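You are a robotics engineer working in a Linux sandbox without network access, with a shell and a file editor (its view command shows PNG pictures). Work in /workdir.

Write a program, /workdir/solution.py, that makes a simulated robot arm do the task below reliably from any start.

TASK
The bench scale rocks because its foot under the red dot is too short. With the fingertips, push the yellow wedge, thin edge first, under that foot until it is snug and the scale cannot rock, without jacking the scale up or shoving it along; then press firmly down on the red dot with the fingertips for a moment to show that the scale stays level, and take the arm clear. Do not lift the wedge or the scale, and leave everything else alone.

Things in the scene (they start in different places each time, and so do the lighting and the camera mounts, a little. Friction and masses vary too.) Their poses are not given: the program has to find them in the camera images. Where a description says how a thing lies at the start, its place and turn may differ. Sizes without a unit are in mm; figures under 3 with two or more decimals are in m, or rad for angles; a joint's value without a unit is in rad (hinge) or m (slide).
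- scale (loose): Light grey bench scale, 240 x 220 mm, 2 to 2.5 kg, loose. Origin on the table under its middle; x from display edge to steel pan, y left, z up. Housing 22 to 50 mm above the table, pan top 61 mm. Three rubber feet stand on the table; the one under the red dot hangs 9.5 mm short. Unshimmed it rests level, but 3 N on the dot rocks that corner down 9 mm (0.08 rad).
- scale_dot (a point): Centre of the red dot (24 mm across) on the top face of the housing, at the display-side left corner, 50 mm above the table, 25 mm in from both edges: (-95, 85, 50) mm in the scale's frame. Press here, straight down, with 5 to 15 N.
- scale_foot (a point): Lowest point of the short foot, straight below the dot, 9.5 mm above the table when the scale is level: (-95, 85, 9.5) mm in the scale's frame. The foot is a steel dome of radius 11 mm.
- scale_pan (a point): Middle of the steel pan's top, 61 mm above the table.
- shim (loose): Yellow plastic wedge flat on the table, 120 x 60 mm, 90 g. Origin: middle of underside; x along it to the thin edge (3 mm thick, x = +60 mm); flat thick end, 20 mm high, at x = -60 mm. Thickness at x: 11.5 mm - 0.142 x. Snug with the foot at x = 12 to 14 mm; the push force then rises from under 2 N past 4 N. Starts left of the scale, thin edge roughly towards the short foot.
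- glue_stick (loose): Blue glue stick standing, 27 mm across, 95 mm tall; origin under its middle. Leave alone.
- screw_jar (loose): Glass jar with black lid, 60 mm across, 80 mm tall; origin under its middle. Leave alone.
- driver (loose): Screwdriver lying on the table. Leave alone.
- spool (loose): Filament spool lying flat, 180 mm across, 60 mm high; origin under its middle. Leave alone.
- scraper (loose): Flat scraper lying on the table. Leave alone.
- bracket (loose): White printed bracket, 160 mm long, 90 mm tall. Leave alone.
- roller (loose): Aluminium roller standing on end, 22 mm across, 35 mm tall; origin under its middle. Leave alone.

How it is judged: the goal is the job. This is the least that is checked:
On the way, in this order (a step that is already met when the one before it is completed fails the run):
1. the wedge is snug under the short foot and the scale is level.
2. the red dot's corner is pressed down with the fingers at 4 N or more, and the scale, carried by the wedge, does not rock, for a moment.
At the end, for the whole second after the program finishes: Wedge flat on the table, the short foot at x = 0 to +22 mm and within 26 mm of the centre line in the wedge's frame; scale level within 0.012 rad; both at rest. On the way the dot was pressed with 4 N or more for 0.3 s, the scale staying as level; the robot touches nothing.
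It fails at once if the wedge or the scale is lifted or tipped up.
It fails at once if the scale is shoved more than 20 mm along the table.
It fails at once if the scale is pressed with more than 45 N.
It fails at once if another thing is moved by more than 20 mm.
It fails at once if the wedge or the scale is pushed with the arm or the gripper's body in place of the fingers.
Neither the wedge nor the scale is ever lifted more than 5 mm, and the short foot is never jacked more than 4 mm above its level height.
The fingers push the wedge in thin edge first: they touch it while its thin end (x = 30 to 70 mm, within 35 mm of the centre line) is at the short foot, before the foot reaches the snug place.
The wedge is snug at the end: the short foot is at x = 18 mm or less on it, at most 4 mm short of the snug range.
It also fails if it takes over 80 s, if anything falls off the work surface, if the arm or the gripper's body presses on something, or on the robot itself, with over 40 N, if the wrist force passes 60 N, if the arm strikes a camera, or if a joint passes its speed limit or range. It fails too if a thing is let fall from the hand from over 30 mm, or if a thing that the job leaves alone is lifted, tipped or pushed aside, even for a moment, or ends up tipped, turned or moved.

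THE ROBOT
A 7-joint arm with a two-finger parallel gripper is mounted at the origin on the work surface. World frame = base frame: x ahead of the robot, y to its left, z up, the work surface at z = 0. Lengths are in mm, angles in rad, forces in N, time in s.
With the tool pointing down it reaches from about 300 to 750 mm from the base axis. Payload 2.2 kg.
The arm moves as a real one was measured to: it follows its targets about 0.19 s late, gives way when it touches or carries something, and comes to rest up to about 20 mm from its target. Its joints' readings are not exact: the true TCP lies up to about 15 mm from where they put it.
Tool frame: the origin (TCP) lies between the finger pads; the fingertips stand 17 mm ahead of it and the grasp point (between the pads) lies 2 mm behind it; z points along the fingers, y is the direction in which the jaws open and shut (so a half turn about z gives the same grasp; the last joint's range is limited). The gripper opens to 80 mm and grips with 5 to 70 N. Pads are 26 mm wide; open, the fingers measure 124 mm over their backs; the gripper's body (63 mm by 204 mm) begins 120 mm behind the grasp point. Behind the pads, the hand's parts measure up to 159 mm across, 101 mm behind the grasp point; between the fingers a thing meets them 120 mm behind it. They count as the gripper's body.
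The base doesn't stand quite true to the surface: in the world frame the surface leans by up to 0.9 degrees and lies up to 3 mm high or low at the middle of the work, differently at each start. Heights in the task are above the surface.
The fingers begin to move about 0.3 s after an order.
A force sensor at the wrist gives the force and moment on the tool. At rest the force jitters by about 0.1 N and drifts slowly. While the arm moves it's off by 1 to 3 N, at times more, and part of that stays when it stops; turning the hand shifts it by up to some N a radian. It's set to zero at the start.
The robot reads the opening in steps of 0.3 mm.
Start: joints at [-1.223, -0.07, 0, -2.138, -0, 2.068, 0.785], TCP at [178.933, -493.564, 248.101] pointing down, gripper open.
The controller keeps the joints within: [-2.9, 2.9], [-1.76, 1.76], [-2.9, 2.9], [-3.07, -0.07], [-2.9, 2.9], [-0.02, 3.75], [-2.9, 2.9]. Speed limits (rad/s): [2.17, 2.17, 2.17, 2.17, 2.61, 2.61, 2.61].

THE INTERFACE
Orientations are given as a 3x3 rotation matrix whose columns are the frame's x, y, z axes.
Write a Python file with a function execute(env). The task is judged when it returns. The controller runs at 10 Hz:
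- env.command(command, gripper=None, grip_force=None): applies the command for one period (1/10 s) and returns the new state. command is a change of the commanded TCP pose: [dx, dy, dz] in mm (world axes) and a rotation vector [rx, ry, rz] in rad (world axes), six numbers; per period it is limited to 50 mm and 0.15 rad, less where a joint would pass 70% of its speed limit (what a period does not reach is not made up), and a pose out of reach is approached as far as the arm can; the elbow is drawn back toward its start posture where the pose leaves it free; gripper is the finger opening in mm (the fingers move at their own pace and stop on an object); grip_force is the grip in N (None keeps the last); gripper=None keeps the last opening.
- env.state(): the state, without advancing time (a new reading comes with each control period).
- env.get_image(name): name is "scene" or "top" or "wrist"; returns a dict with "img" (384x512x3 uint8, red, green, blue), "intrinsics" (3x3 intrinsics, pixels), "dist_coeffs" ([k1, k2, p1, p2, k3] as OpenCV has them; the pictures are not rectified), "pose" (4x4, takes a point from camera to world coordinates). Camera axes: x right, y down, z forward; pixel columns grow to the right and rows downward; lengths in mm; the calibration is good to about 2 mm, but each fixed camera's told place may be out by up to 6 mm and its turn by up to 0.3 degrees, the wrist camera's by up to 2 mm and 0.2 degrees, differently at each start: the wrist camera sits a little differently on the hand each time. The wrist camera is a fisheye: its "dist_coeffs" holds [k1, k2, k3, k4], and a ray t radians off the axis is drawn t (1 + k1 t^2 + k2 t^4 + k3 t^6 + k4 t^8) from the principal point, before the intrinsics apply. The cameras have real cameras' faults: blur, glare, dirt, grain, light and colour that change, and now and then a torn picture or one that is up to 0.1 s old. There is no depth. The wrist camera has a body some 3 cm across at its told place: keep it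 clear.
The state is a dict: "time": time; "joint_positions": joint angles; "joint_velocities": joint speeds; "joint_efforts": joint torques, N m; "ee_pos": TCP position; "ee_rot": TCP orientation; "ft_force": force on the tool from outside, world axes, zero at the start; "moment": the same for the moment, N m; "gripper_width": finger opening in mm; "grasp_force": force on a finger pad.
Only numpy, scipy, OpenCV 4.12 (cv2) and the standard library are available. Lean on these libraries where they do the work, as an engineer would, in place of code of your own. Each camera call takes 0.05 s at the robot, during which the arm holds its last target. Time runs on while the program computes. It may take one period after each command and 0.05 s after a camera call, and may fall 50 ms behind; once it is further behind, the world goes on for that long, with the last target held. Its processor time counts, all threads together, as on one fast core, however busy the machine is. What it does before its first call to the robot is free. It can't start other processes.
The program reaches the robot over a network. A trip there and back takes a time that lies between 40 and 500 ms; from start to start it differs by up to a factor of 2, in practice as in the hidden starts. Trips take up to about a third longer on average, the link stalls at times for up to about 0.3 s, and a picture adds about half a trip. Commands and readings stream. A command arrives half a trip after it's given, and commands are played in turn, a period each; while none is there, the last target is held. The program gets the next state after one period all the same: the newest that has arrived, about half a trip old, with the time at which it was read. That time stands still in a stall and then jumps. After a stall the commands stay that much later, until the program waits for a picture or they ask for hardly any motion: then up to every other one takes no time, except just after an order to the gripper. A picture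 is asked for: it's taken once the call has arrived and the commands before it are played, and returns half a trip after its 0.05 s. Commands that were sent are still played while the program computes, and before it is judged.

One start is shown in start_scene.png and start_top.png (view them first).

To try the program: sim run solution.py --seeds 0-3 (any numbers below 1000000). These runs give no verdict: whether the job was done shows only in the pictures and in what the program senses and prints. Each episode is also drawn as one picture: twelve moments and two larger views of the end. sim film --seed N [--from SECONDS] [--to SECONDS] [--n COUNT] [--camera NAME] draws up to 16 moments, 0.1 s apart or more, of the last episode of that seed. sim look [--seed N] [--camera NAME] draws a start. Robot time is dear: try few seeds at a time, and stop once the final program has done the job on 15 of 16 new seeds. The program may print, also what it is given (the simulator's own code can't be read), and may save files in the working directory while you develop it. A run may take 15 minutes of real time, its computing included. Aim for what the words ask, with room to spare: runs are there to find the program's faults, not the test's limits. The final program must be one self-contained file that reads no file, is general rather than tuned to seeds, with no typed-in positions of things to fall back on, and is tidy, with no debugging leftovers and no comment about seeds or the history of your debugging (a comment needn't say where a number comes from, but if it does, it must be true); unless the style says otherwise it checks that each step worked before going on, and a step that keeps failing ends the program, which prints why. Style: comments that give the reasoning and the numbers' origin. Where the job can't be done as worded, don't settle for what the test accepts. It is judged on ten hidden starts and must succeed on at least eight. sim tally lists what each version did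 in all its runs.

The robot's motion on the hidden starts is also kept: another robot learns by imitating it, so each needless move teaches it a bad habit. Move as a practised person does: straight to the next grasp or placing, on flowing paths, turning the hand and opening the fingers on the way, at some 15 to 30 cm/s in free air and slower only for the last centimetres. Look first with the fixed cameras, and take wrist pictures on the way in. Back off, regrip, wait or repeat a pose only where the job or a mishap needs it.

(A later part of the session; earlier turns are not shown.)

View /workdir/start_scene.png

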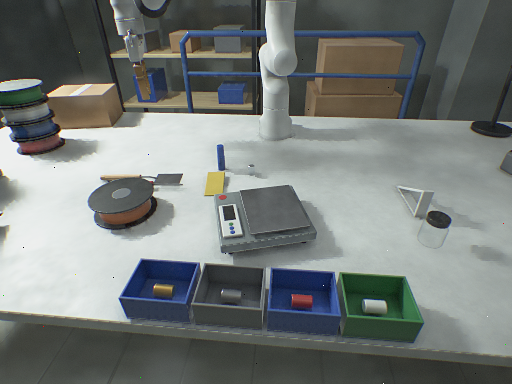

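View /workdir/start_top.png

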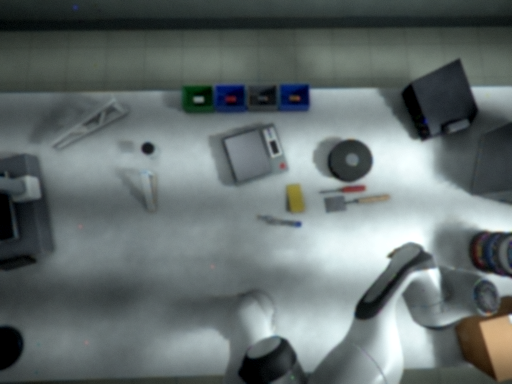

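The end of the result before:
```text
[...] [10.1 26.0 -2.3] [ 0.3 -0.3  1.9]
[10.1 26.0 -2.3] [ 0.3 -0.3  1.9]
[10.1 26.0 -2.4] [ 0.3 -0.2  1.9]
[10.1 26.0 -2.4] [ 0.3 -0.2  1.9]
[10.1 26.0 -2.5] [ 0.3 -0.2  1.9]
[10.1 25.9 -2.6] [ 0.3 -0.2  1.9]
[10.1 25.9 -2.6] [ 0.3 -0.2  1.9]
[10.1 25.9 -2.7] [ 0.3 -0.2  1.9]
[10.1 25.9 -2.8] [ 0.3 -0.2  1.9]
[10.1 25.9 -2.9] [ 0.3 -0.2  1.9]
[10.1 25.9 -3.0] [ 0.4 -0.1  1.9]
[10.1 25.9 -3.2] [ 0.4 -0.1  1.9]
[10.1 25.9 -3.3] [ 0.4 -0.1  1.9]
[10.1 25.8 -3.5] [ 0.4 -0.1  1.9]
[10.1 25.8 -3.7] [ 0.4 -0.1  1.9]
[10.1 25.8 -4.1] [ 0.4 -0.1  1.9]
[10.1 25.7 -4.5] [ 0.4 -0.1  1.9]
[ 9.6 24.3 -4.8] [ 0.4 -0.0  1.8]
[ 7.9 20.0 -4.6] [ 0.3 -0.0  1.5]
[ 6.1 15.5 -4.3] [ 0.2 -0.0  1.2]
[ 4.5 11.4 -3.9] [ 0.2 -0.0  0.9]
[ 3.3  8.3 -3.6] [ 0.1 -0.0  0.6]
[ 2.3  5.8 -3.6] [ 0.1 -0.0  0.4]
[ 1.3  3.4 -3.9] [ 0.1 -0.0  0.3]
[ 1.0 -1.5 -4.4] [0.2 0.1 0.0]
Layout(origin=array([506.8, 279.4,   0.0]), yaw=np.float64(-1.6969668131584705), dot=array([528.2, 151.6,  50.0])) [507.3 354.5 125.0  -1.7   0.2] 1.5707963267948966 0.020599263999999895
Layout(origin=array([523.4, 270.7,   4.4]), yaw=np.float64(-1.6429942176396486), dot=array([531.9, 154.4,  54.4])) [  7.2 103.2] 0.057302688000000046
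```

```bash
cd /workdir; cat > tr.py <<'E'
import pickle,sys,numpy as np,cv2
from scipy.spatial.transform import Rotation as Rot
np.set_printoptions(precision=1,suppress=True,linewidth=200,floatmode='fixed',sign=' ')
L,P=pickle.load(open(sys.argv[1],'rb'))
pi=[p[3] for p in P if p[0]=='wrist'];i0=pi[0]-3
ref=L[pi[1]-1]['hand'];R=Rot.from_euler('z',-ref[3]);f0=L[pi[0]]['s']['ft_force']
for i in range(i0,len(L)):
    l=L[i];s=l['s']
    if i in pi: print('pic')
    Ra=Rot.from_matrix(s['ee_rot'])*Rot.from_euler('ZX',[l['quarter'],np.pi]).inv();y,p,r=np.degrees((R*Ra).as_euler('ZYX'))
    print(i,'%.2f'%s['time'],R.apply(l['hand'][:3]-ref[:3]),np.degrees(l['hand'][3:]-[ref[3],0]),'|',R.apply(l['tip']-ref[:3]),np.array([y,p,r]),'F',R.apply(s['ft_force']-f0),'trim',R.apply(l['trim'][:3]))
cv2.imwrite('v.png',np.hstack([p[1]['img'][:,:,::-1] for p in P if p[0]=='wrist']))
E
cat solution.py wrap.txt > dev.py; sim run dev.py --seeds 0-1
```

```text
seed 0: ran (15.3 s)
  peaks (forces smoothed over 0.04 s; joint_speed as a share of its limit): {'wrist_N': 10.93, 'joint_speed': 0.19}
  printed:
    survey Layout(origin=array([ 661.88, -105.18,    0.00]), yaw=1.9264648298643259, dot=array([637.87,  36.57,  50.00])) [141.24 -26.85]
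    look Layout(origin=array([ 662.40, -113.97,    6.14]), yaw=1.877926906995169, dot=array([656.34,  27.84,  56.14])) [137.00 -37.10] [-11.89 127.63] -1.5707963267948966
    near Layout(origin=array([653.04,  -8.43,   4.94]), yaw=1.6897768443916164, dot=array([655.06,  29.44,  54.94])) [37.36 -6.51] expected [30.95 -3.54] dyaw 0.003517243066390119 tip [-60.56   4.83  11.42]
    rise 3.1186511170316917 pushed 33.3 24.536067265218637
    snug Layout(origin=array([655.94,  17.18,   4.94]), yaw=1.628056002523857, dot=array([654.91,  29.93,  54.94])) [12.78  0.30] expected [17.04 -0.98] dyaw -0.014764711671368724 tip [-65.89   4.99  11.67]
    press 10.668107097326205 sink 0.6325392785891637 vs seen [ 1.95 -0.01  1.51]
    saved data/r75203.pkl pics 5
seed 1: ran (16.48 s, 0.05 s of it while the program computed)
  peaks (forces smoothed over 0.04 s; joint_speed as a share of its limit): {'wrist_N': 9.38, 'joint_speed': 0.33}
  printed:
    survey Layout(origin=array([506.79, 279.40,   0.00]), yaw=-1.6969668131584705, dot=array([528.17, 151.59,  50.00])) [124.11  37.30]
    look Layout(origin=array([523.52, 270.50,   4.44]), yaw=-1.6440709271007268, dot=array([532.04, 154.40,  54.44])) [115.16  17.00] [  7.25 102.99] 1.5707963267948966
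    near Layout(origin=array([528.79, 192.26,   4.43]), yaw=-1.5589725429971615, dot=array([531.25, 155.03,  54.43])) [37.25  2.02] expected [30.98  2.16] dyaw -0.0055526586081804385 tip [-60.41  -3.21  10.51]
    rise 3.2280462248105293 pushed 39.30000000000001 24.26954312608349
    snug Layout(origin=array([533.62, 163.82,   4.43]), yaw=-1.4886602469163237, dot=array([531.16, 154.30,  54.43])) [ 9.28 -3.23] expected [13.72  0.05] dyaw 0.05337494306926116 tip [-72.31  -5.25  10.90]
    press 9.008551945713467 sink 0.45026737009608553 vs seen [ 1.05 -0.58 -2.11]
    saved data/r39178.pkl pics 5
seed 0 drawn, picture: /workdir/pics/film_6_0.png
seed 1 drawn, picture: /workdir/pics/film_6_1.png
2 run
```

```bash
cd /workdir; python3 tr.py data/r39178.pkl; cp v.png v1.png;  python3 tr.py data/r75203.pkl; python3 -c "
import cv2,numpy as np;cv2.imwrite('v.png',np.vstack([cv2.imread('v.png'),cv2.imread('v1.png')]))"
```

View /workdir/v.png

View /workdir/pics/film_6_1.png

```text
37 4.55 [-101.5  -16.0  116.8] [-8.5 14.3] | [-43.8 -43.5 140.8] [-12.0  11.8   1.5] F [-0.5  1.6  0.9] trim [ 0.0  0.0  0.0]
38 4.65 [-104.9  -14.7  112.9] [-8.3 14.3] | [-63.3 -36.2 135.1] [-10.6  12.3   1.2] F [ 0.0  1.0  0.2] trim [ 0.0  0.0  0.0]
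39 4.75 [-105.5  -14.4  110.6] [-8.2 14.3] | [-78.2 -30.1 129.4] [-9.7 12.8  0.9] F [-0.7  0.7  0.4] trim [ 0.0  0.0  0.0]
pic
40 5.34 [-105.1  -13.7  108.3] [-8.1 14.3] | [-102.4  -16.5  108.8] [-8.5 13.7  0.1] F [ 0.0  0.0  0.0] trim [-0.3  0.2  0.1]
41 5.44 [-103.9  -11.6  101.5] [-7.7 14.3] | [-102.6  -16.1  109.3] [-8.5 13.7  0.2] F [ 0.1  0.2  0.2] trim [-0.6  0.4  0.3]
42 5.54 [-102.2   -8.6   89.8] [-7.2 14.3] | [-102.7  -15.8  109.6] [-8.5 13.7  0.2] F [-0.0  0.3  0.2] trim [-0.9  0.6  0.4]
43 5.64 [-100.3   -5.2   73.3] [-6.6 14.3] | [-102.7  -15.6  109.7] [-8.5 13.8  0.2] F [ 0.0  0.0 -0.0] trim [-1.2  0.8  0.4]
44 5.74 [-98.5  -2.1  54.2] [-6.0 14.3] | [-102.5  -14.9  109.4] [-8.5 13.7  0.3] F [-0.2 -0.3  0.6] trim [-1.4  0.9  0.4]
45 5.83 [-97.4  -0.2  38.6] [-5.7 14.3] | [-101.5  -13.3  106.9] [-7.9 13.7  0.5] F [-0.2  0.0  0.7] trim [-1.7  1.0  0.4]
46 5.94 [-96.7   0.9  26.8] [-5.5 14.3] | [-99.3 -10.3  99.1] [-6.9 13.8  0.7] F [-0.1 -0.3  0.7] trim [-2.0  1.0  0.4]
47 6.04 [-96.3   1.6  17.9] [-5.3 14.3] | [-96.9  -7.1  86.2] [-6.3 13.9  0.8] F [ 0.4  0.3  1.3] trim [-2.4  1.0  0.3]
48 6.14 [-95.9   2.0  11.3] [-5.3 14.3] | [-94.5  -4.2  68.4] [-5.7 14.0  0.8] F [-0.5  0.5  0.4] trim [-2.8  1.0  0.2]
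49 6.24 [-95.5   2.2   6.3] [-5.2 14.3] | [-92.5  -2.7  48.8] [-5.3 14.1  0.6] F [-0.5  0.2  0.2] trim [-3.4  1.0  0.2]
50 6.34 [-94.7   2.3   2.3] [-5.2 14.3] | [-91.0  -2.8  31.2] [-5.1 14.1  0.4] F [ 0.2 -0.4 -1.3] trim [-3.9  1.1  0.2]
51 6.43 [-91.9   2.1   0.1] [-5.2 14.3] | [-90.4  -3.4  19.0] [-5.0 14.1  0.2] F [-0.4  0.6 -0.8] trim [-4.5  1.4  0.2]
52 6.54 [-87.9   1.7   0.0] [-5.2 14.3] | [-91.1  -4.0   9.8] [-4.8 14.1  0.1] F [-0.5  0.2 -0.7] trim [-5.1  1.9  0.2]
53 6.64 [-82.6   1.4   0.0] [-4.9 13.4] | [-92.4  -4.2   5.2] [-4.8 14.3 -0.1] F [-0.1  0.2 -0.2] trim [-5.5  2.5  0.1]
54 6.74 [-75.8   1.0   0.0] [-4.5 12.3] | [-93.3  -4.1   2.3] [-4.9 14.6 -0.3] F [ 0.1  0.1  0.1] trim [-5.8  3.2  0.1]
55 6.84 [-69.0   0.6   0.0] [-4.1 11.2] | [-92.5  -3.7   0.3] [-5.0 14.7 -0.4] F [-0.7  0.1 -0.9] trim [-5.8  3.8  0.0]
56 6.94 [-62.3   0.4   0.0] [-3.7 10.1] | [-89.8  -2.3  -0.3] [-5.0 14.6 -0.3] F [-0.6  0.2  0.3] trim [-5.8  4.4  0.0]
57 7.04 [-55.5   0.1   0.0] [-3.3  9.0] | [-85.8  -0.1  -1.1] [-5.2 14.3 -0.1] F [-0.6  0.6  0.9] trim [-5.8  4.8  0.1]
58 7.14 [-48.7  -0.1   0.0] [-2.9  7.9] | [-80.6   0.3  -1.1] [-4.8 13.3 -0.1] F [-1.1  0.1  0.7] trim [-5.8  4.9  0.2]
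59 7.24 [-41.9  -0.2   0.0] [-2.5  6.8] | [-73.6  -0.9  -1.1] [-4.2 11.9 -0.3] F [-0.2 -0.1 -0.5] trim [-5.8  5.0  0.3]
60 7.34 [-35.1  -0.3   0.0] [-2.1  5.7] | [-66.5  -1.4  -1.0] [-3.8 10.7 -0.4] F [-0.5 -0.3  0.1] trim [-5.7  5.2  0.4]
61 7.44 [-28.3  -0.3   0.0] [-1.7  4.6] | [-59.6  -1.3  -1.0] [-3.4  9.5 -0.4] F [-1.0 -0.2  0.1] trim [-5.7  5.4  0.5]
62 7.53 [-21.6  -0.3   0.0] [-1.3  3.5] | [-53.2  -1.3  -1.0] [-3.1  8.5 -0.4] F [-0.5 -0.0 -0.2] trim [-5.7  5.5  0.6]
63 7.64 [-14.8  -0.3   0.0] [-0.9  2.4] | [-45.8  -1.2  -1.0] [-2.6  7.3 -0.4] F [-0.4  0.0  0.1] trim [-5.7  5.6  0.7]
64 7.74 [-8.0 -0.2  0.0] [-0.5  1.3] | [-39.1  -1.1  -0.9] [-2.2  6.2 -0.4] F [-0.3  0.1  0.8] trim [-5.7  5.7  0.8]
65 7.83 [-2.1 -0.1 -0.0] [-0.1  0.3] | [-33.1  -0.9  -0.7] [-1.9  5.2 -0.4] F [-1.2 -0.4  0.3] trim [-5.7  5.8  0.9]
66 7.94 [ 0.0  0.0  0.0] [ 0.0 -0.0] | [-26.0  -0.5  -0.5] [-1.5  4.1 -0.3] F [-0.6  0.6  0.5] trim [-5.7  5.8  1.0]
pic
67 8.48 [ 2.5  0.0  0.0] [ 0.1  0.0] | [-3.0  1.5  0.7] [-0.1  0.4 -0.1] F [-1.0  0.1 -0.3] trim [-5.7  5.7  0.9]
68 8.58 [ 5.0  0.1  0.0] [ 0.2  0.0] | [-3.0  1.5  0.7] [-0.1  0.3 -0.1] F [-1.0  0.0 -0.3] trim [-5.7  5.5  0.8]
69 8.68 [ 7.5  0.2  0.0] [ 0.3  0.0] | [-3.0  1.5  0.7] [-0.1  0.3 -0.1] F [-1.0 -0.0 -0.2] trim [-5.7  5.4  0.8]
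70 8.78 [ 10.0   0.2   0.0] [ 0.4  0.0] | [-3.0  1.5  0.7] [-0.1  0.3 -0.1] F [-1.2 -0.1 -0.3] trim [-5.7  5.2  0.7]
71 8.88 [ 12.5   0.3   0.0] [ 0.5  0.0] | [-2.6  1.8  0.8] [-0.2  0.3 -0.0] F [-1.1 -0.2  0.0] trim [-5.7  5.1  0.6]
72 8.98 [ 15.0   0.4   0.0] [ 0.6  0.0] | [-1.4  2.4  1.0] [-0.1  0.3 -0.0] F [-1.3 -0.3 -0.3] trim [-5.7  4.9  0.6]
73 9.07 [ 17.6   0.4   0.0] [ 0.7  0.0] | [ 0.0  3.4  1.2] [ 0.1  0.5 -0.0] F [-0.9 -0.0 -0.3] trim [-5.7  4.6  0.5]
74 9.18 [ 20.1   0.5   0.0] [ 0.8  0.0] | [ 2.6  4.7  1.2] [ 0.3  0.7 -0.1] F [-1.0  0.3  0.1] trim [-5.7  4.3  0.3]
75 9.28 [ 22.6   0.6   0.0] [ 0.9  0.0] | [ 5.3  5.6  1.1] [ 0.4  0.7 -0.1] F [-1.4  0.2  0.2] trim [-5.7  3.8  0.2]
76 9.38 [ 23.8   0.6   0.0] [ 1.0  0.0] | [ 7.7  5.9  1.1] [ 0.5  0.7 -0.0] F [-1.1 -0.3  0.0] trim [-5.8  3.3  0.1]
77 9.48 [ 25.0   0.7   0.0] [ 1.0  0.0] | [ 10.0   5.8   1.1] [ 0.6  0.7 -0.0] F [-1.1  0.2  0.0] trim [-5.8  2.7  0.0]
78 9.58 [ 26.2   0.7   0.0] [ 1.0  0.0] | [ 12.3   5.6   1.1] [ 0.7  0.7 -0.0] F [-1.6  0.0  0.6] trim [-5.8  2.2 -0.1]
79 9.68 [ 27.4   0.7   0.0] [ 1.0  0.0] | [ 14.6   5.3   1.1] [ 0.8  0.6  0.0] F [-1.0  0.5  0.3] trim [-5.8  1.6 -0.2]
80 9.78 [ 28.6   0.7   0.0] [ 1.0  0.0] | [ 16.2   4.8   1.0] [ 0.8  0.5  0.0] F [-1.0 -0.1  0.5] trim [-5.8  1.1 -0.3]
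81 9.88 [ 29.8   0.7   0.0] [ 1.0  0.0] | [ 17.1   4.1   1.0] [ 0.8  0.5  0.0] F [-1.2  0.0  0.2] trim [-5.8  0.7 -0.4]
82 9.98 [ 31.0   0.7   0.0] [ 1.0  0.0] | [ 17.5   3.5   1.0] [ 0.8  0.5  0.1] F [-1.6  0.1 -0.2] trim [-5.8  0.3 -0.5]
83 10.08 [ 32.2   0.8   0.0] [ 1.0  0.0] | [ 17.9   3.1   1.0] [ 0.8  0.5  0.1] F [-1.8  0.5  0.1] trim [-5.8  0.0 -0.6]
84 10.18 [ 33.4   0.8   0.0] [ 1.0  0.0] | [ 18.3   2.8   1.0] [ 0.8  0.5  0.1] F [-2.4  0.5  0.3] trim [-5.8 -0.2 -0.7]
85 10.28 [ 34.6   0.8   0.0] [ 1.0  0.0] | [ 18.6   2.6   1.0] [ 0.8  0.5  0.2] F [-2.5  0.5 -0.1] trim [-5.8 -0.4 -0.8]
86 10.38 [ 35.8   0.8   0.0] [ 1.0  0.0] | [ 19.0   2.4   1.0] [ 0.8  0.5  0.2] F [-3.2  0.6  0.0] trim [-5.8 -0.6 -0.9]
87 10.47 [ 37.0   0.8   0.0] [ 1.0  0.0] | [ 19.2   2.2   1.0] [ 0.8  0.5  0.3] F [-3.6  0.7 -0.0] trim [-5.8 -0.8 -1.0]
88 10.58 [ 38.2   0.8   0.0] [ 1.0  0.0] | [ 19.5   2.1   1.0] [ 0.9  0.5  0.3] F [-4.1  0.7 -0.1] trim [-5.8 -0.9 -1.1]
89 10.68 [ 39.4   0.8   0.0] [ 1.0  0.0] | [ 19.8   1.9   1.0] [ 0.9  0.5  0.4] F [-4.3  0.6 -0.1] trim [-5.8 -1.1 -1.2]
90 10.78 [ 19.8   0.9   0.0] [ 1.0  0.0] | [ 20.0   1.8   1.0] [ 1.0  0.5  0.4] F [-4.8  0.6 -0.2] trim [-5.8 -1.1 -1.2]
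91 10.88 [ 20.0   0.9   0.0] [ 1.0  0.0] | [ 20.2   1.7   1.0] [ 1.0  0.5  0.4] F [-5.1  0.9 -0.1] trim [-5.8 -1.1 -1.2]
pic
92 11.43 [ 18.4   0.8   1.7] [ 1.0  0.0] | [13.1 -1.6  0.9] [ 2.0  0.3  0.5] F [-1.0  0.4 -0.2] trim [-5.2 -0.8 -1.3]
93 11.52 [ 16.0   0.7   8.0] [ 1.0  0.0] | [13.6 -1.4  0.9] [ 1.9  0.3  0.5] F [-0.6  0.4 -0.2] trim [-4.5 -0.6 -1.4]
94 11.62 [ 16.2   0.7  19.4] [ 1.0  0.0] | [14.1 -1.2  0.9] [ 1.9  0.3  0.5] F [-0.7  0.1 -0.5] trim [-3.9 -0.3 -1.5]
95 11.72 [ 20.8   1.0  34.2] [ 1.0  0.0] | [14.3 -1.1  0.9] [ 1.9  0.3  0.5] F [-0.6  0.3 -0.1] trim [-3.5 -0.1 -1.4]
96 11.82 [ 29.4   1.6  48.0] [ 1.0  0.0] | [14.6 -1.7  1.2] [ 1.7  0.2  0.3] F [-0.4 -0.1 -0.6] trim [-3.1  0.1 -1.3]
97 11.93 [ 40.9   2.4  59.4] [ 1.0  0.0] | [14.0 -2.3  3.9] [ 1.3 -0.1 -0.3] F [-0.7  0.4 -0.7] trim [-2.8  0.4 -1.1]
98 12.03 [ 54.7   3.3  67.9] [ 1.0  0.0] | [13.4 -1.9 10.8] [ 1.4 -0.3 -0.5] F [-1.1  0.9 -1.0] trim [-2.5  0.7 -1.0]
99 12.12 [ 68.9   4.2  72.2] [ 1.0  0.0] | [16.5 -1.5 22.0] [ 1.1 -0.5 -0.6] F [-1.6  0.5 -1.4] trim [-2.2  0.9 -1.0]
100 12.22 [ 81.6   5.1  71.6] [ 1.0  0.0] | [ 23.4   0.1  36.8] [ 0.8 -0.8 -0.6] F [-2.1 -0.5  0.6] trim [-2.1  1.1 -1.0]
101 12.32 [ 90.3   5.7  65.8] [ 1.0  0.0] | [ 33.6   2.9  52.5] [ 0.5 -0.9 -0.6] F [-0.9  0.7 -0.3] trim [-2.2  1.2 -1.0]
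102 12.43 [ 93.7   5.9  58.3] [ 1.0  0.0] | [ 47.1   6.3  65.6] [ 0.4 -0.9 -0.4] F [-0.9  0.2  1.3] trim [-2.2  1.1 -1.0]
103 12.53 [ 94.7   6.0  52.1] [ 1.0  0.0] | [ 62.4   9.0  73.7] [ 0.3 -0.8 -0.2] F [-0.9  0.4  1.4] trim [-2.0  0.7 -1.2]
104 12.62 [ 95.0   6.0  47.4] [ 1.0  0.0] | [ 77.3   9.2  75.7] [ 0.2 -0.7 -0.3] F [-0.3  0.4  0.9] trim [-1.9  0.2 -1.5]
105 12.72 [ 95.1   6.0  43.8] [ 1.0  0.0] | [ 88.3   8.6  71.9] [ 0.2 -0.5 -0.4] F [ 0.6  0.2  0.7] trim [-1.9 -0.2 -1.9]
106 12.82 [ 95.1   6.0  41.0] [ 1.0  0.0] | [ 93.6   8.2  65.5] [ 0.2 -0.2 -0.1] F [-0.0  0.6  0.1] trim [-2.1 -0.6 -2.3]
107 12.92 [ 95.1   6.0  40.0] [ 1.0  0.0] | [ 95.6   7.1  57.2] [ 0.3 -0.1 -0.0] F [-0.4  0.6  0.2] trim [-2.3 -0.8 -2.4]
108 13.03 [ 95.1   6.0  40.0] [ 1.0  0.0] | [ 96.0   6.1  48.9] [ 0.4 -0.1 -0.0] F [-0.7 -0.3 -0.0] trim [-2.3 -0.8 -2.4]
109 13.12 [ 95.1   6.0  40.0] [ 1.0  0.0] | [ 96.1   5.8  43.1] [ 0.5 -0.1  0.0] F [-1.3  0.2 -0.2] trim [-2.3 -0.8 -2.4]
110 13.22 [ 95.1   6.0  40.0] [ 1.0  0.0] | [ 96.2   5.7  39.5] [ 0.6 -0.1  0.0] F [-0.7  0.4  0.0] trim [-2.3 -0.8 -2.4]
111 13.32 [ 95.1   6.0  40.0] [ 1.0  0.0] | [ 96.1   5.9  38.3] [ 0.6 -0.1  0.1] F [-0.3 -1.8  5.1] trim [-2.3 -0.8 -2.4]
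112 13.43 [ 95.1   6.0  40.0] [ 1.0  0.0] | [ 96.1   5.8  38.3] [ 0.6 -0.1  0.1] F [-0.4 -0.9  5.7] trim [-2.3 -0.8 -2.4]
113 13.53 [ 95.1   6.0  40.0] [ 1.0  0.0] | [ 96.1   5.6  38.2] [ 0.6 -0.1  0.1] F [-0.7 -0.0  6.5] trim [-2.3 -0.8 -2.4]
114 13.62 [ 95.1   6.0  40.0] [ 1.0  0.0] | [ 96.2   5.5  38.0] [ 0.6 -0.1  0.1] F [-0.8  0.4  8.1] trim [-2.3 -0.8 -2.4]
115 13.72 [ 95.1   6.0  40.0] [ 1.0  0.0] | [ 96.1   5.5  37.9] [ 0.6 -0.1  0.1] F [-0.6 -0.0  9.2] trim [-2.3 -0.8 -2.4]
116 13.82 [ 95.1   6.0  40.0] [ 1.0  0.0] | [ 96.2   5.5  37.9] [ 0.6 -0.1  0.1] F [-0.7  0.1  9.2] trim [-2.3 -0.8 -2.4]
117 13.93 [ 95.1   6.0  40.0] [ 1.0  0.0] | [ 96.1   5.5  37.9] [ 0.6 -0.1  0.1] F [-0.7  0.2  9.2] trim [-2.3 -0.8 -2.4]
118 14.03 [ 95.1   6.0  42.4] [ 1.0  0.0] | [ 96.1   5.5  37.9] [ 0.6 -0.1  0.1] F [-0.5  0.3  9.2] trim [-2.3 -0.8 -2.4]
119 14.12 [ 95.1   6.0  49.7] [ 1.0  0.0] | [ 96.2   5.5  37.9] [ 0.6 -0.1  0.1] F [-0.6  0.3  9.3] trim [-2.3 -0.8 -2.4]
120 14.22 [ 95.1   6.0  61.9] [ 1.0  0.0] | [ 96.1   5.5  37.9] [ 0.6 -0.1  0.1] F [-0.6  0.2  9.2] trim [-2.3 -0.8 -2.4]
121 14.32 [ 95.1   6.0  78.8] [ 1.0  0.0] | [ 96.1   5.6  38.0] [ 0.6 -0.1  0.1] F [-0.5 -0.1  7.8] trim [-2.3 -0.8 -2.4]
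122 14.43 [  95.1    6.0  100.0] [ 1.0  0.0] | [ 95.8   6.2  39.4] [ 0.6 -0.1  0.2] F [-0.8  0.2 -0.5] trim [-2.3 -0.8 -2.4]
123 14.53 [  95.1    6.0  121.2] [ 1.0  0.0] | [ 95.4   6.3  42.3] [ 0.6 -0.1  0.2] F [-1.1 -0.3 -1.3] trim [-2.3 -0.8 -2.4]
124 14.62 [  95.1    6.0  138.1] [ 1.0  0.0] | [ 95.1   6.0  50.6] [ 0.6 -0.2 -0.2] F [-1.2  0.2 -1.1] trim [-2.3 -0.8 -2.4]
125 14.72 [  95.1    6.0  150.3] [ 1.0  0.0] | [ 94.7   6.8  65.3] [ 0.6 -0.2 -0.4] F [-0.7 -0.0 -1.1] trim [-2.3 -0.8 -2.4]
126 14.82 [  95.1    6.0  157.6] [ 1.0  0.0] | [ 94.3   7.7  85.3] [ 0.6 -0.2 -0.5] F [-0.6  0.7 -0.6] trim [-2.3 -0.8 -2.4]
127 14.93 [  95.1    6.0  160.0] [ 1.0  0.0] | [  94.0    8.2  108.0] [ 0.6 -0.1 -0.4] F [-0.4  0.2 -0.2] trim [-2.3 -0.8 -2.4]
29 3.71 [-112.9  -11.1  115.4] [ 13.3  14.2] | [-125.4   28.8  136.1] [ 7.1 13.6 -0.1] F [ 0.2 -0.8  0.6] trim [ 0.0  0.0  0.0]
30 3.81 [-111.7  -13.5  111.1] [ 13.7  14.3] | [-119.9   15.6  130.2] [ 9.3 13.8 -0.1] F [ 0.3 -1.0  0.2] trim [ 0.0  0.0  0.0]
31 3.90 [-111.5  -13.9  108.9] [ 13.8  14.3] | [-117.1    6.3  125.3] [10.8 14.0 -0.1] F [ 0.0 -0.7 -0.1] trim [ 0.0  0.0  0.0]
pic
32 4.42 [-112.0  -13.6  106.5] [ 13.6  14.3] | [-111.8  -12.1  106.4] [ 13.9  14.5   0.1] F [ 0.0  0.0  0.0] trim [ 0.0 -0.2  0.1]
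33 4.53 [-113.3  -12.8   99.2] [ 13.3  14.3] | [-112.1  -12.1  106.5] [ 13.9  14.5   0.1] F [-0.1 -0.1  0.5] trim [ 0.1 -0.4  0.4]
34 4.62 [-115.1  -11.6   87.1] [ 12.7  14.3] | [-112.4  -12.1  106.6] [ 13.9  14.6   0.1] F [-0.3  0.0  0.5] trim [ 0.1 -0.6  0.6]
35 4.72 [-117.1  -10.3   69.9] [ 12.2  14.3] | [-112.6  -12.1  106.5] [ 13.9  14.6   0.1] F [-0.1 -0.1  0.6] trim [ 0.2 -0.7  0.6]
36 4.83 [-118.9   -9.1   50.9] [ 11.7  14.3] | [-112.9  -12.1  105.9] [13.7 14.5 -0.0] F [-0.0 -0.1  0.7] trim [ 0.2 -0.9  0.6]
37 4.92 [-119.9   -8.5   35.9] [ 11.4  14.3] | [-114.2  -12.2  102.2] [13.5 14.5 -0.1] F [ 0.3 -0.5  1.6] trim [ 0.3 -1.0  0.6]
38 5.02 [-120.4   -8.1   24.6] [ 11.2  14.3] | [-116.6  -11.7   94.4] [13.2 14.7 -0.1] F [-0.4 -0.6  1.4] trim [ 0.4 -1.1  0.5]
39 5.12 [-120.7   -7.8   16.2] [ 11.1  14.3] | [-118.9  -10.4   78.4] [12.4 14.8 -0.2] F [-0.2  0.7  0.7] trim [ 0.7 -1.2  0.5]
40 5.22 [-120.7   -7.6    9.9] [ 11.0  14.3] | [-120.2   -9.0   59.3] [11.7 14.7 -0.2] F [-0.9 -1.0  0.6] trim [ 0.9 -1.2  0.4]
41 5.32 [-120.5   -7.5    5.2] [ 11.0  14.3] | [-120.8   -7.9   41.9] [11.4 14.6 -0.1] F [-0.1 -0.5 -0.9] trim [ 1.1 -1.3  0.4]
42 5.42 [-119.7   -7.3    1.4] [ 11.0  14.3] | [-121.1   -7.0   25.1] [11.1 14.4 -0.0] F [-0.1 -0.0 -0.4] trim [ 1.2 -1.4  0.4]
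43 5.53 [-116.2   -6.6    0.0] [ 11.0  14.3] | [-120.6   -6.4   14.2] [ 11.1  14.3   0.0] F [-0.3 -0.2  0.4] trim [ 1.3 -1.5  0.4]
44 5.62 [-112.2   -5.9    0.0] [ 10.9  14.2] | [-119.9   -6.2    7.5] [ 11.1  14.2   0.0] F [ 0.3 -0.0  0.1] trim [ 1.3 -1.6  0.4]
45 5.72 [-105.9   -4.9    0.0] [ 10.2  13.4] | [-118.9   -6.1    3.4] [10.9 14.0 -0.0] F [-0.4 -0.7  0.7] trim [ 1.2 -1.8  0.4]
46 5.82 [-98.9  -4.0   0.0] [  9.6  12.5] | [-118.1   -6.2    1.1] [10.9 14.0 -0.1] F [-0.0 -0.2  0.3] trim [ 1.1 -1.9  0.4]
47 5.92 [-92.0  -3.2   0.0] [  8.9  11.6] | [-115.9   -6.6    0.2] [10.9 14.0 -0.0] F [-0.3 -0.5  0.9] trim [ 1.1 -2.0  0.3]
48 6.03 [-85.0  -2.4   0.0] [  8.2  10.7] | [-111.8   -7.6   -0.2] [10.7 13.7 -0.1] F [-0.2 -0.0  1.6] trim [ 1.1 -2.0  0.3]
49 6.12 [-78.1  -1.8   0.0] [ 7.5  9.8] | [-106.3   -9.1   -0.3] [10.3 13.2 -0.4] F [-0.1 -0.3  1.0] trim [ 1.1 -1.8  0.3]
50 6.22 [-71.1  -1.2   0.0] [ 6.9  9.0] | [-99.3  -8.9  -0.4] [ 9.6 12.3 -0.5] F [-1.3 -0.3  1.3] trim [ 1.0 -1.4  0.4]
51 6.33 [-64.1  -0.7   0.0] [ 6.2  8.1] | [-91.2  -7.3  -0.4] [ 8.9 11.3 -0.2] F [-0.2  0.2  1.3] trim [ 1.0 -0.9  0.4]
52 6.42 [-57.1  -0.3   0.0] [ 5.5  7.2] | [-83.8  -6.5  -0.3] [ 8.3 10.5 -0.1] F [ 0.1  0.3  0.5] trim [ 0.9 -0.5  0.4]
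53 6.52 [-50.1   0.1   0.0] [ 4.8  6.3] | [-77.3  -5.8  -0.4] [ 7.8  9.7 -0.1] F [-0.3  0.3  0.4] trim [ 0.9 -0.1  0.5]
54 6.62 [-43.1   0.3   0.0] [ 4.2  5.4] | [-70.2  -4.6  -0.5] [ 7.1  8.8 -0.0] F [ 0.2 -0.1  1.0] trim [ 0.9  0.3  0.5]
55 6.72 [-36.2   0.5   0.0] [ 3.5  4.6] | [-63.9  -3.6  -0.5] [ 6.4  8.0  0.0] F [ 0.1 -0.8  1.0] trim [ 0.8  0.6  0.6]
56 6.83 [-29.2   0.6   0.0] [ 2.8  3.7] | [-57.5  -2.6  -0.5] [ 5.7  7.2  0.1] F [ 0.0 -0.9  0.8] trim [ 0.8  0.9  0.6]
57 6.92 [-22.2   0.6   0.0] [ 2.1  2.8] | [-51.2  -1.7  -0.4] [ 5.0  6.4  0.1] F [ 0.5  0.0  1.3] trim [ 0.8  1.2  0.7]
58 7.02 [-15.2   0.5   0.0] [ 1.5  1.9] | [-45.0  -1.0  -0.3] [ 4.4  5.7  0.1] F [ 0.1 -0.3  0.9] trim [ 0.8  1.3  0.7]
59 7.12 [-8.2  0.3  0.0] [ 0.8  1.0] | [-37.4  -0.4  -0.3] [ 3.6  4.7  0.1] F [ 0.7 -0.2  1.6] trim [ 0.8  1.5  0.7]
60 7.22 [-2.2  0.1  0.0] [ 0.2  0.3] | [-30.4   0.1  -0.2] [ 2.9  3.9  0.1] F [ 0.5 -0.6  0.8] trim [ 0.8  1.5  0.8]
61 7.32 [ 0.0  0.0  0.0] [ 0.0  0.0] | [-24.0   0.4  -0.1] [ 2.3  3.1  0.1] F [ 0.4 -0.7  1.0] trim [ 0.8  1.6  0.8]
pic
62 7.84 [ 2.5 -0.2  0.0] [-0.3  0.0] | [-0.8  0.9  0.3] [ 0.2  0.2  0.1] F [ 0.7 -0.8  1.0] trim [ 0.8  1.5  0.8]
63 7.93 [ 5.0 -0.4  0.0] [-0.7  0.0] | [-0.7  0.9  0.3] [ 0.2  0.2  0.1] F [ 0.8 -1.0  0.9] trim [ 0.8  1.4  0.7]
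64 8.04 [ 7.6 -0.6  0.0] [-1.0  0.0] | [-0.7  1.0  0.3] [ 0.2  0.2  0.1] F [ 0.8 -0.8  1.0] trim [ 0.8  1.4  0.7]
65 8.14 [10.1 -0.8  0.0] [-1.3  0.0] | [-0.6  1.0  0.3] [ 0.0  0.2  0.1] F [ 0.6 -0.7  1.2] trim [ 0.8  1.3  0.7]
66 8.24 [12.6 -1.0  0.0] [-1.6  0.0] | [ 0.1  1.0  0.3] [-0.3  0.2  0.1] F [ 0.3 -0.5  1.4] trim [ 0.8  1.2  0.6]
67 8.33 [15.1 -1.3  0.0] [-2.0  0.0] | [ 1.9  0.9  0.3] [-0.7  0.2  0.1] F [-0.2 -0.4  1.8] trim [ 0.8  1.1  0.6]
68 8.44 [17.6 -1.5  0.0] [-2.3  0.0] | [ 5.2  0.4  0.3] [-1.0  0.2  0.1] F [ 0.4 -0.1  1.4] trim [ 0.8  1.0  0.6]
69 8.54 [20.2 -1.8  0.0] [-2.6  0.0] | [ 8.7 -0.2  0.3] [-1.3  0.1  0.1] F [ 0.9 -0.7  1.2] trim [ 0.8  0.9  0.6]
70 8.64 [22.7 -2.1  0.0] [-3.0  0.0] | [11.8 -0.6  0.3] [-1.6  0.1  0.1] F [ 0.2 -0.3  1.3] trim [ 0.8  0.9  0.5]
71 8.74 [23.9 -2.3  0.0] [-3.1  0.0] | [14.5 -1.0  0.3] [-1.9  0.1  0.0] F [ 0.7 -0.8  1.4] trim [ 0.8  0.8  0.5]
72 8.83 [25.1 -2.4  0.0] [-3.2  0.0] | [16.6 -1.3  0.4] [-2.2  0.1  0.0] F [ 0.3 -0.4  1.2] trim [ 0.8  0.8  0.5]
73 8.94 [26.3 -2.4  0.0] [-3.2  0.0] | [17.4 -1.3  0.4] [-2.5  0.2  0.0] F [-0.9 -0.2  1.3] trim [ 0.8  0.8  0.4]
74 9.04 [27.5 -2.5  0.0] [-3.2  0.0] | [17.6 -1.2  0.4] [-2.8  0.3  0.0] F [-1.3 -0.0  1.5] trim [ 0.8  0.8  0.4]
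75 9.14 [28.7 -2.6  0.0] [-3.2  0.0] | [17.8 -1.2  0.5] [-3.0  0.4  0.0] F [-1.4 -0.1  1.5] trim [ 0.8  0.7  0.3]
76 9.24 [29.9 -2.6  0.0] [-3.2  0.0] | [18.1 -1.2  0.5] [-3.1  0.4  0.1] F [-1.8  0.0  1.5] trim [ 0.8  0.7  0.3]
77 9.34 [31.1 -2.7  0.0] [-3.2  0.0] | [18.3 -1.1  0.5] [-3.1  0.5  0.0] F [-2.0 -0.2  1.6] trim [ 0.8  0.7  0.2]
78 9.44 [32.3 -2.8  0.0] [-3.2  0.0] | [18.5 -1.1  0.5] [-3.2  0.5  0.0] F [-2.3  0.1  1.7] trim [ 0.8  0.6  0.2]
79 9.54 [33.5 -2.8  0.0] [-3.2  0.0] | [18.8 -1.1  0.5] [-3.1  0.6  0.0] F [-2.7 -0.1  1.3] trim [ 0.8  0.5  0.1]
80 9.64 [18.8 -2.9  0.0] [-3.2  0.0] | [19.0 -1.0  0.5] [-3.1  0.6  0.0] F [-3.4 -0.1  1.5] trim [ 0.8  0.5  0.1]
81 9.74 [19.0 -2.9  0.0] [-3.2  0.0] | [19.2 -1.0  0.5] [-3.1  0.6  0.0] F [-3.7  0.3  1.5] trim [ 0.8  0.5  0.1]
pic
82 10.26 [17.4 -2.8  1.7] [-3.2  0.0] | [18.9 -0.8  0.5] [-3.1  0.2 -0.0] F [ 0.0 -0.8  1.4] trim [ 0.8  0.3  0.1]
83 10.36 [15.0 -2.7  8.2] [-3.2  0.0] | [18.9 -0.8  0.5] [-3.1  0.2 -0.0] F [-0.1 -1.0  1.4] trim [ 0.8  0.1  0.1]
84 10.46 [15.4 -2.8 19.7] [-3.2  0.0] | [18.9 -0.8  0.5] [-3.1  0.2 -0.0] F [-0.0 -1.0  1.5] trim [ 0.8 -0.1  0.0]
85 10.55 [20.4 -3.2 34.6] [-3.2  0.0] | [18.9 -0.8  0.5] [-3.0  0.2 -0.0] F [ 0.4 -1.0  1.4] trim [ 0.8 -0.3 -0.0]
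86 10.66 [29.4 -4.0 48.2] [-3.2  0.0] | [18.4 -1.4  1.2] [-2.9 -0.0 -0.1] F [ 0.7 -0.9  0.9] trim [ 0.8 -0.5 -0.0]
87 10.76 [41.4 -5.1 59.3] [-3.2  0.0] | [16.8 -1.8  4.9] [-2.8 -0.2  0.1] F [ 0.6 -0.1  0.8] trim [ 0.7 -0.6 -0.0]
88 10.86 [55.5 -6.4 67.4] [-3.2  0.0] | [16.0 -2.4 13.0] [-2.9 -0.2  0.2] F [ 0.8 -0.5  0.3] trim [ 0.7 -0.7 -0.1]
89 10.96 [70.2 -7.7 71.4] [-3.2  0.0] | [18.5 -2.5 25.5] [-2.9 -0.3  0.3] F [ 0.2 -1.3  0.2] trim [ 0.6 -0.7 -0.1]
90 11.06 [83.1 -8.8 70.6] [-3.2  0.0] | [25.6 -3.2 40.8] [-2.8 -0.5  0.2] F [ 0.4 -1.0  1.4] trim [ 0.5 -0.8 -0.0]
91 11.15 [92.1 -9.6 64.9] [-3.2  0.0] | [36.2 -4.4 54.5] [-3.0 -0.5  0.2] F [ 0.5 -0.1  1.1] trim [ 0.4 -0.8  0.0]
92 11.26 [ 95.7 -10.0  57.4] [-3.2  0.0] | [52.6 -6.3 67.3] [-3.0 -0.4  0.1] F [ 0.3 -0.1  2.1] trim [ 0.4 -0.8  0.0]
93 11.36 [ 96.8 -10.1  51.1] [-3.2  0.0] | [68.9 -8.9 74.1] [-3.0 -0.4 -0.2] F [ 0.8 -0.7  2.2] trim [ 0.5 -0.8 -0.1]
94 11.46 [ 97.1 -10.1  46.3] [-3.2  0.0] | [ 83.7 -10.6  75.2] [-3.0 -0.3 -0.2] F [ 1.2 -1.5  1.1] trim [ 0.6 -0.7 -0.4]
95 11.56 [ 97.2 -10.1  42.7] [-3.2  0.0] | [94.0 -9.2 71.7] [-3.0 -0.1 -0.0] F [ 1.9 -0.2  1.9] trim [ 0.6 -0.5 -0.8]
96 11.65 [ 97.2 -10.1  39.8] [-3.2  0.0] | [98.7 -9.3 65.2] [-3.0  0.0 -0.1] F [ 1.7 -0.9  2.1] trim [ 0.2 -0.6 -1.4]
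97 11.76 [ 97.2 -10.1  38.8] [-3.2  0.0] | [99.7 -9.5 55.4] [-3.1  0.0 -0.1] F [ 0.7 -0.5  1.3] trim [-0.4 -0.6 -1.7]
98 11.86 [ 97.2 -10.1  38.8] [-3.2  0.0] | [99.3 -9.7 47.1] [-3.2  0.0 -0.1] F [ 0.6 -0.3  0.9] trim [-0.4 -0.6 -1.7]
99 11.96 [ 97.2 -10.1  38.8] [-3.2  0.0] | [ 99.3 -10.0  40.9] [-3.2 -0.0 -0.0] F [ 0.9 -0.2  5.5] trim [-0.4 -0.6 -1.7]
100 12.06 [ 97.2 -10.1  38.8] [-3.2  0.0] | [ 99.2 -10.5  41.1] [-3.2 -0.0 -0.1] F [ 1.4  0.6  4.0] trim [-0.4 -0.6 -1.7]
101 12.15 [ 97.2 -10.1  38.8] [-3.2  0.0] | [ 99.1 -10.5  41.0] [-3.2 -0.0 -0.1] F [ 1.6  0.1  5.0] trim [-0.4 -0.6 -1.7]
102 12.26 [ 97.2 -10.1  38.8] [-3.2  0.0] | [ 99.1 -10.4  40.8] [-3.2 -0.0 -0.1] F [ 1.8 -0.2  7.1] trim [-0.4 -0.6 -1.7]
103 12.36 [ 97.2 -10.1  38.8] [-3.2  0.0] | [ 99.1 -10.3  40.6] [-3.2 -0.0 -0.1] F [ 1.7 -0.2  9.0] trim [-0.4 -0.6 -1.7]
104 12.46 [ 97.2 -10.1  38.8] [-3.2  0.0] | [ 99.1 -10.2  40.4] [-3.2 -0.0 -0.1] F [ 1.7 -0.0 11.2] trim [-0.4 -0.6 -1.7]
105 12.55 [ 97.2 -10.1  38.8] [-3.2  0.0] | [ 99.1 -10.2  40.3] [-3.1 -0.0 -0.1] F [ 1.6 -0.2 12.0] trim [-0.4 -0.6 -1.7]
106 12.66 [ 97.2 -10.1  38.8] [-3.2  0.0] | [ 99.1 -10.2  40.3] [-3.1 -0.0 -0.1] F [ 1.7 -0.3 12.1] trim [-0.4 -0.6 -1.7]
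107 12.76 [ 97.2 -10.1  38.8] [-3.2  0.0] | [ 99.1 -10.2  40.3] [-3.1 -0.0 -0.1] F [ 1.6 -0.2 12.0] trim [-0.4 -0.6 -1.7]
108 12.86 [ 97.2 -10.1  41.2] [-3.2  0.0] | [ 99.1 -10.2  40.3] [-3.1 -0.0 -0.1] F [ 1.6 -0.2 11.8] trim [-0.4 -0.6 -1.7]
109 12.95 [ 97.2 -10.1  48.5] [-3.2  0.0] | [ 99.1 -10.2  40.3] [-3.1 -0.0 -0.1] F [ 1.6 -0.1 11.9] trim [-0.4 -0.6 -1.7]
110 13.06 [ 97.2 -10.1  60.7] [-3.2  0.0] | [ 99.1 -10.2  40.3] [-3.1 -0.1 -0.1] F [ 1.5 -0.3 11.9] trim [-0.4 -0.6 -1.7]
111 13.15 [ 97.2 -10.1  77.7] [-3.2  0.0] | [ 99.1 -10.4  40.7] [-3.1 -0.1 -0.1] F [ 1.6 -0.2  7.9] trim [-0.4 -0.6 -1.7]
112 13.25 [ 97.2 -10.1  98.8] [-3.2  0.0] | [ 98.9 -10.8  41.7] [-3.1 -0.1 -0.2] F [ 1.2 -0.7  0.9] trim [-0.4 -0.6 -1.7]
113 13.36 [ 97.2 -10.1 120.0] [-3.2  0.0] | [ 97.8 -10.9  44.1] [-3.1 -0.0 -0.1] F [ 1.0 -0.6  0.1] trim [-0.4 -0.6 -1.7]
114 13.46 [ 97.2 -10.1 137.0] [-3.2  0.0] | [ 96.9 -10.8  52.1] [-3.2  0.0  0.2] F [ 1.4 -0.4  0.5] trim [-0.4 -0.6 -1.7]
115 13.56 [ 97.2 -10.1 149.1] [-3.2  0.0] | [ 96.3 -11.8  66.9] [-3.2  0.1  0.3] F [ 1.0 -0.4 -0.1] trim [-0.4 -0.6 -1.7]
116 13.66 [ 97.2 -10.1 156.4] [-3.2  0.0] | [ 95.9 -12.7  87.4] [-3.2  0.1  0.4] F [ 1.0 -0.6  0.6] trim [-0.4 -0.6 -1.7]
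117 13.76 [ 97.2 -10.1 158.8] [-3.2  0.0] | [ 95.6 -13.0 110.5] [-3.2  0.1  0.3] F [ 1.0 -0.7  1.3] trim [-0.4 -0.6 -1.7]
```

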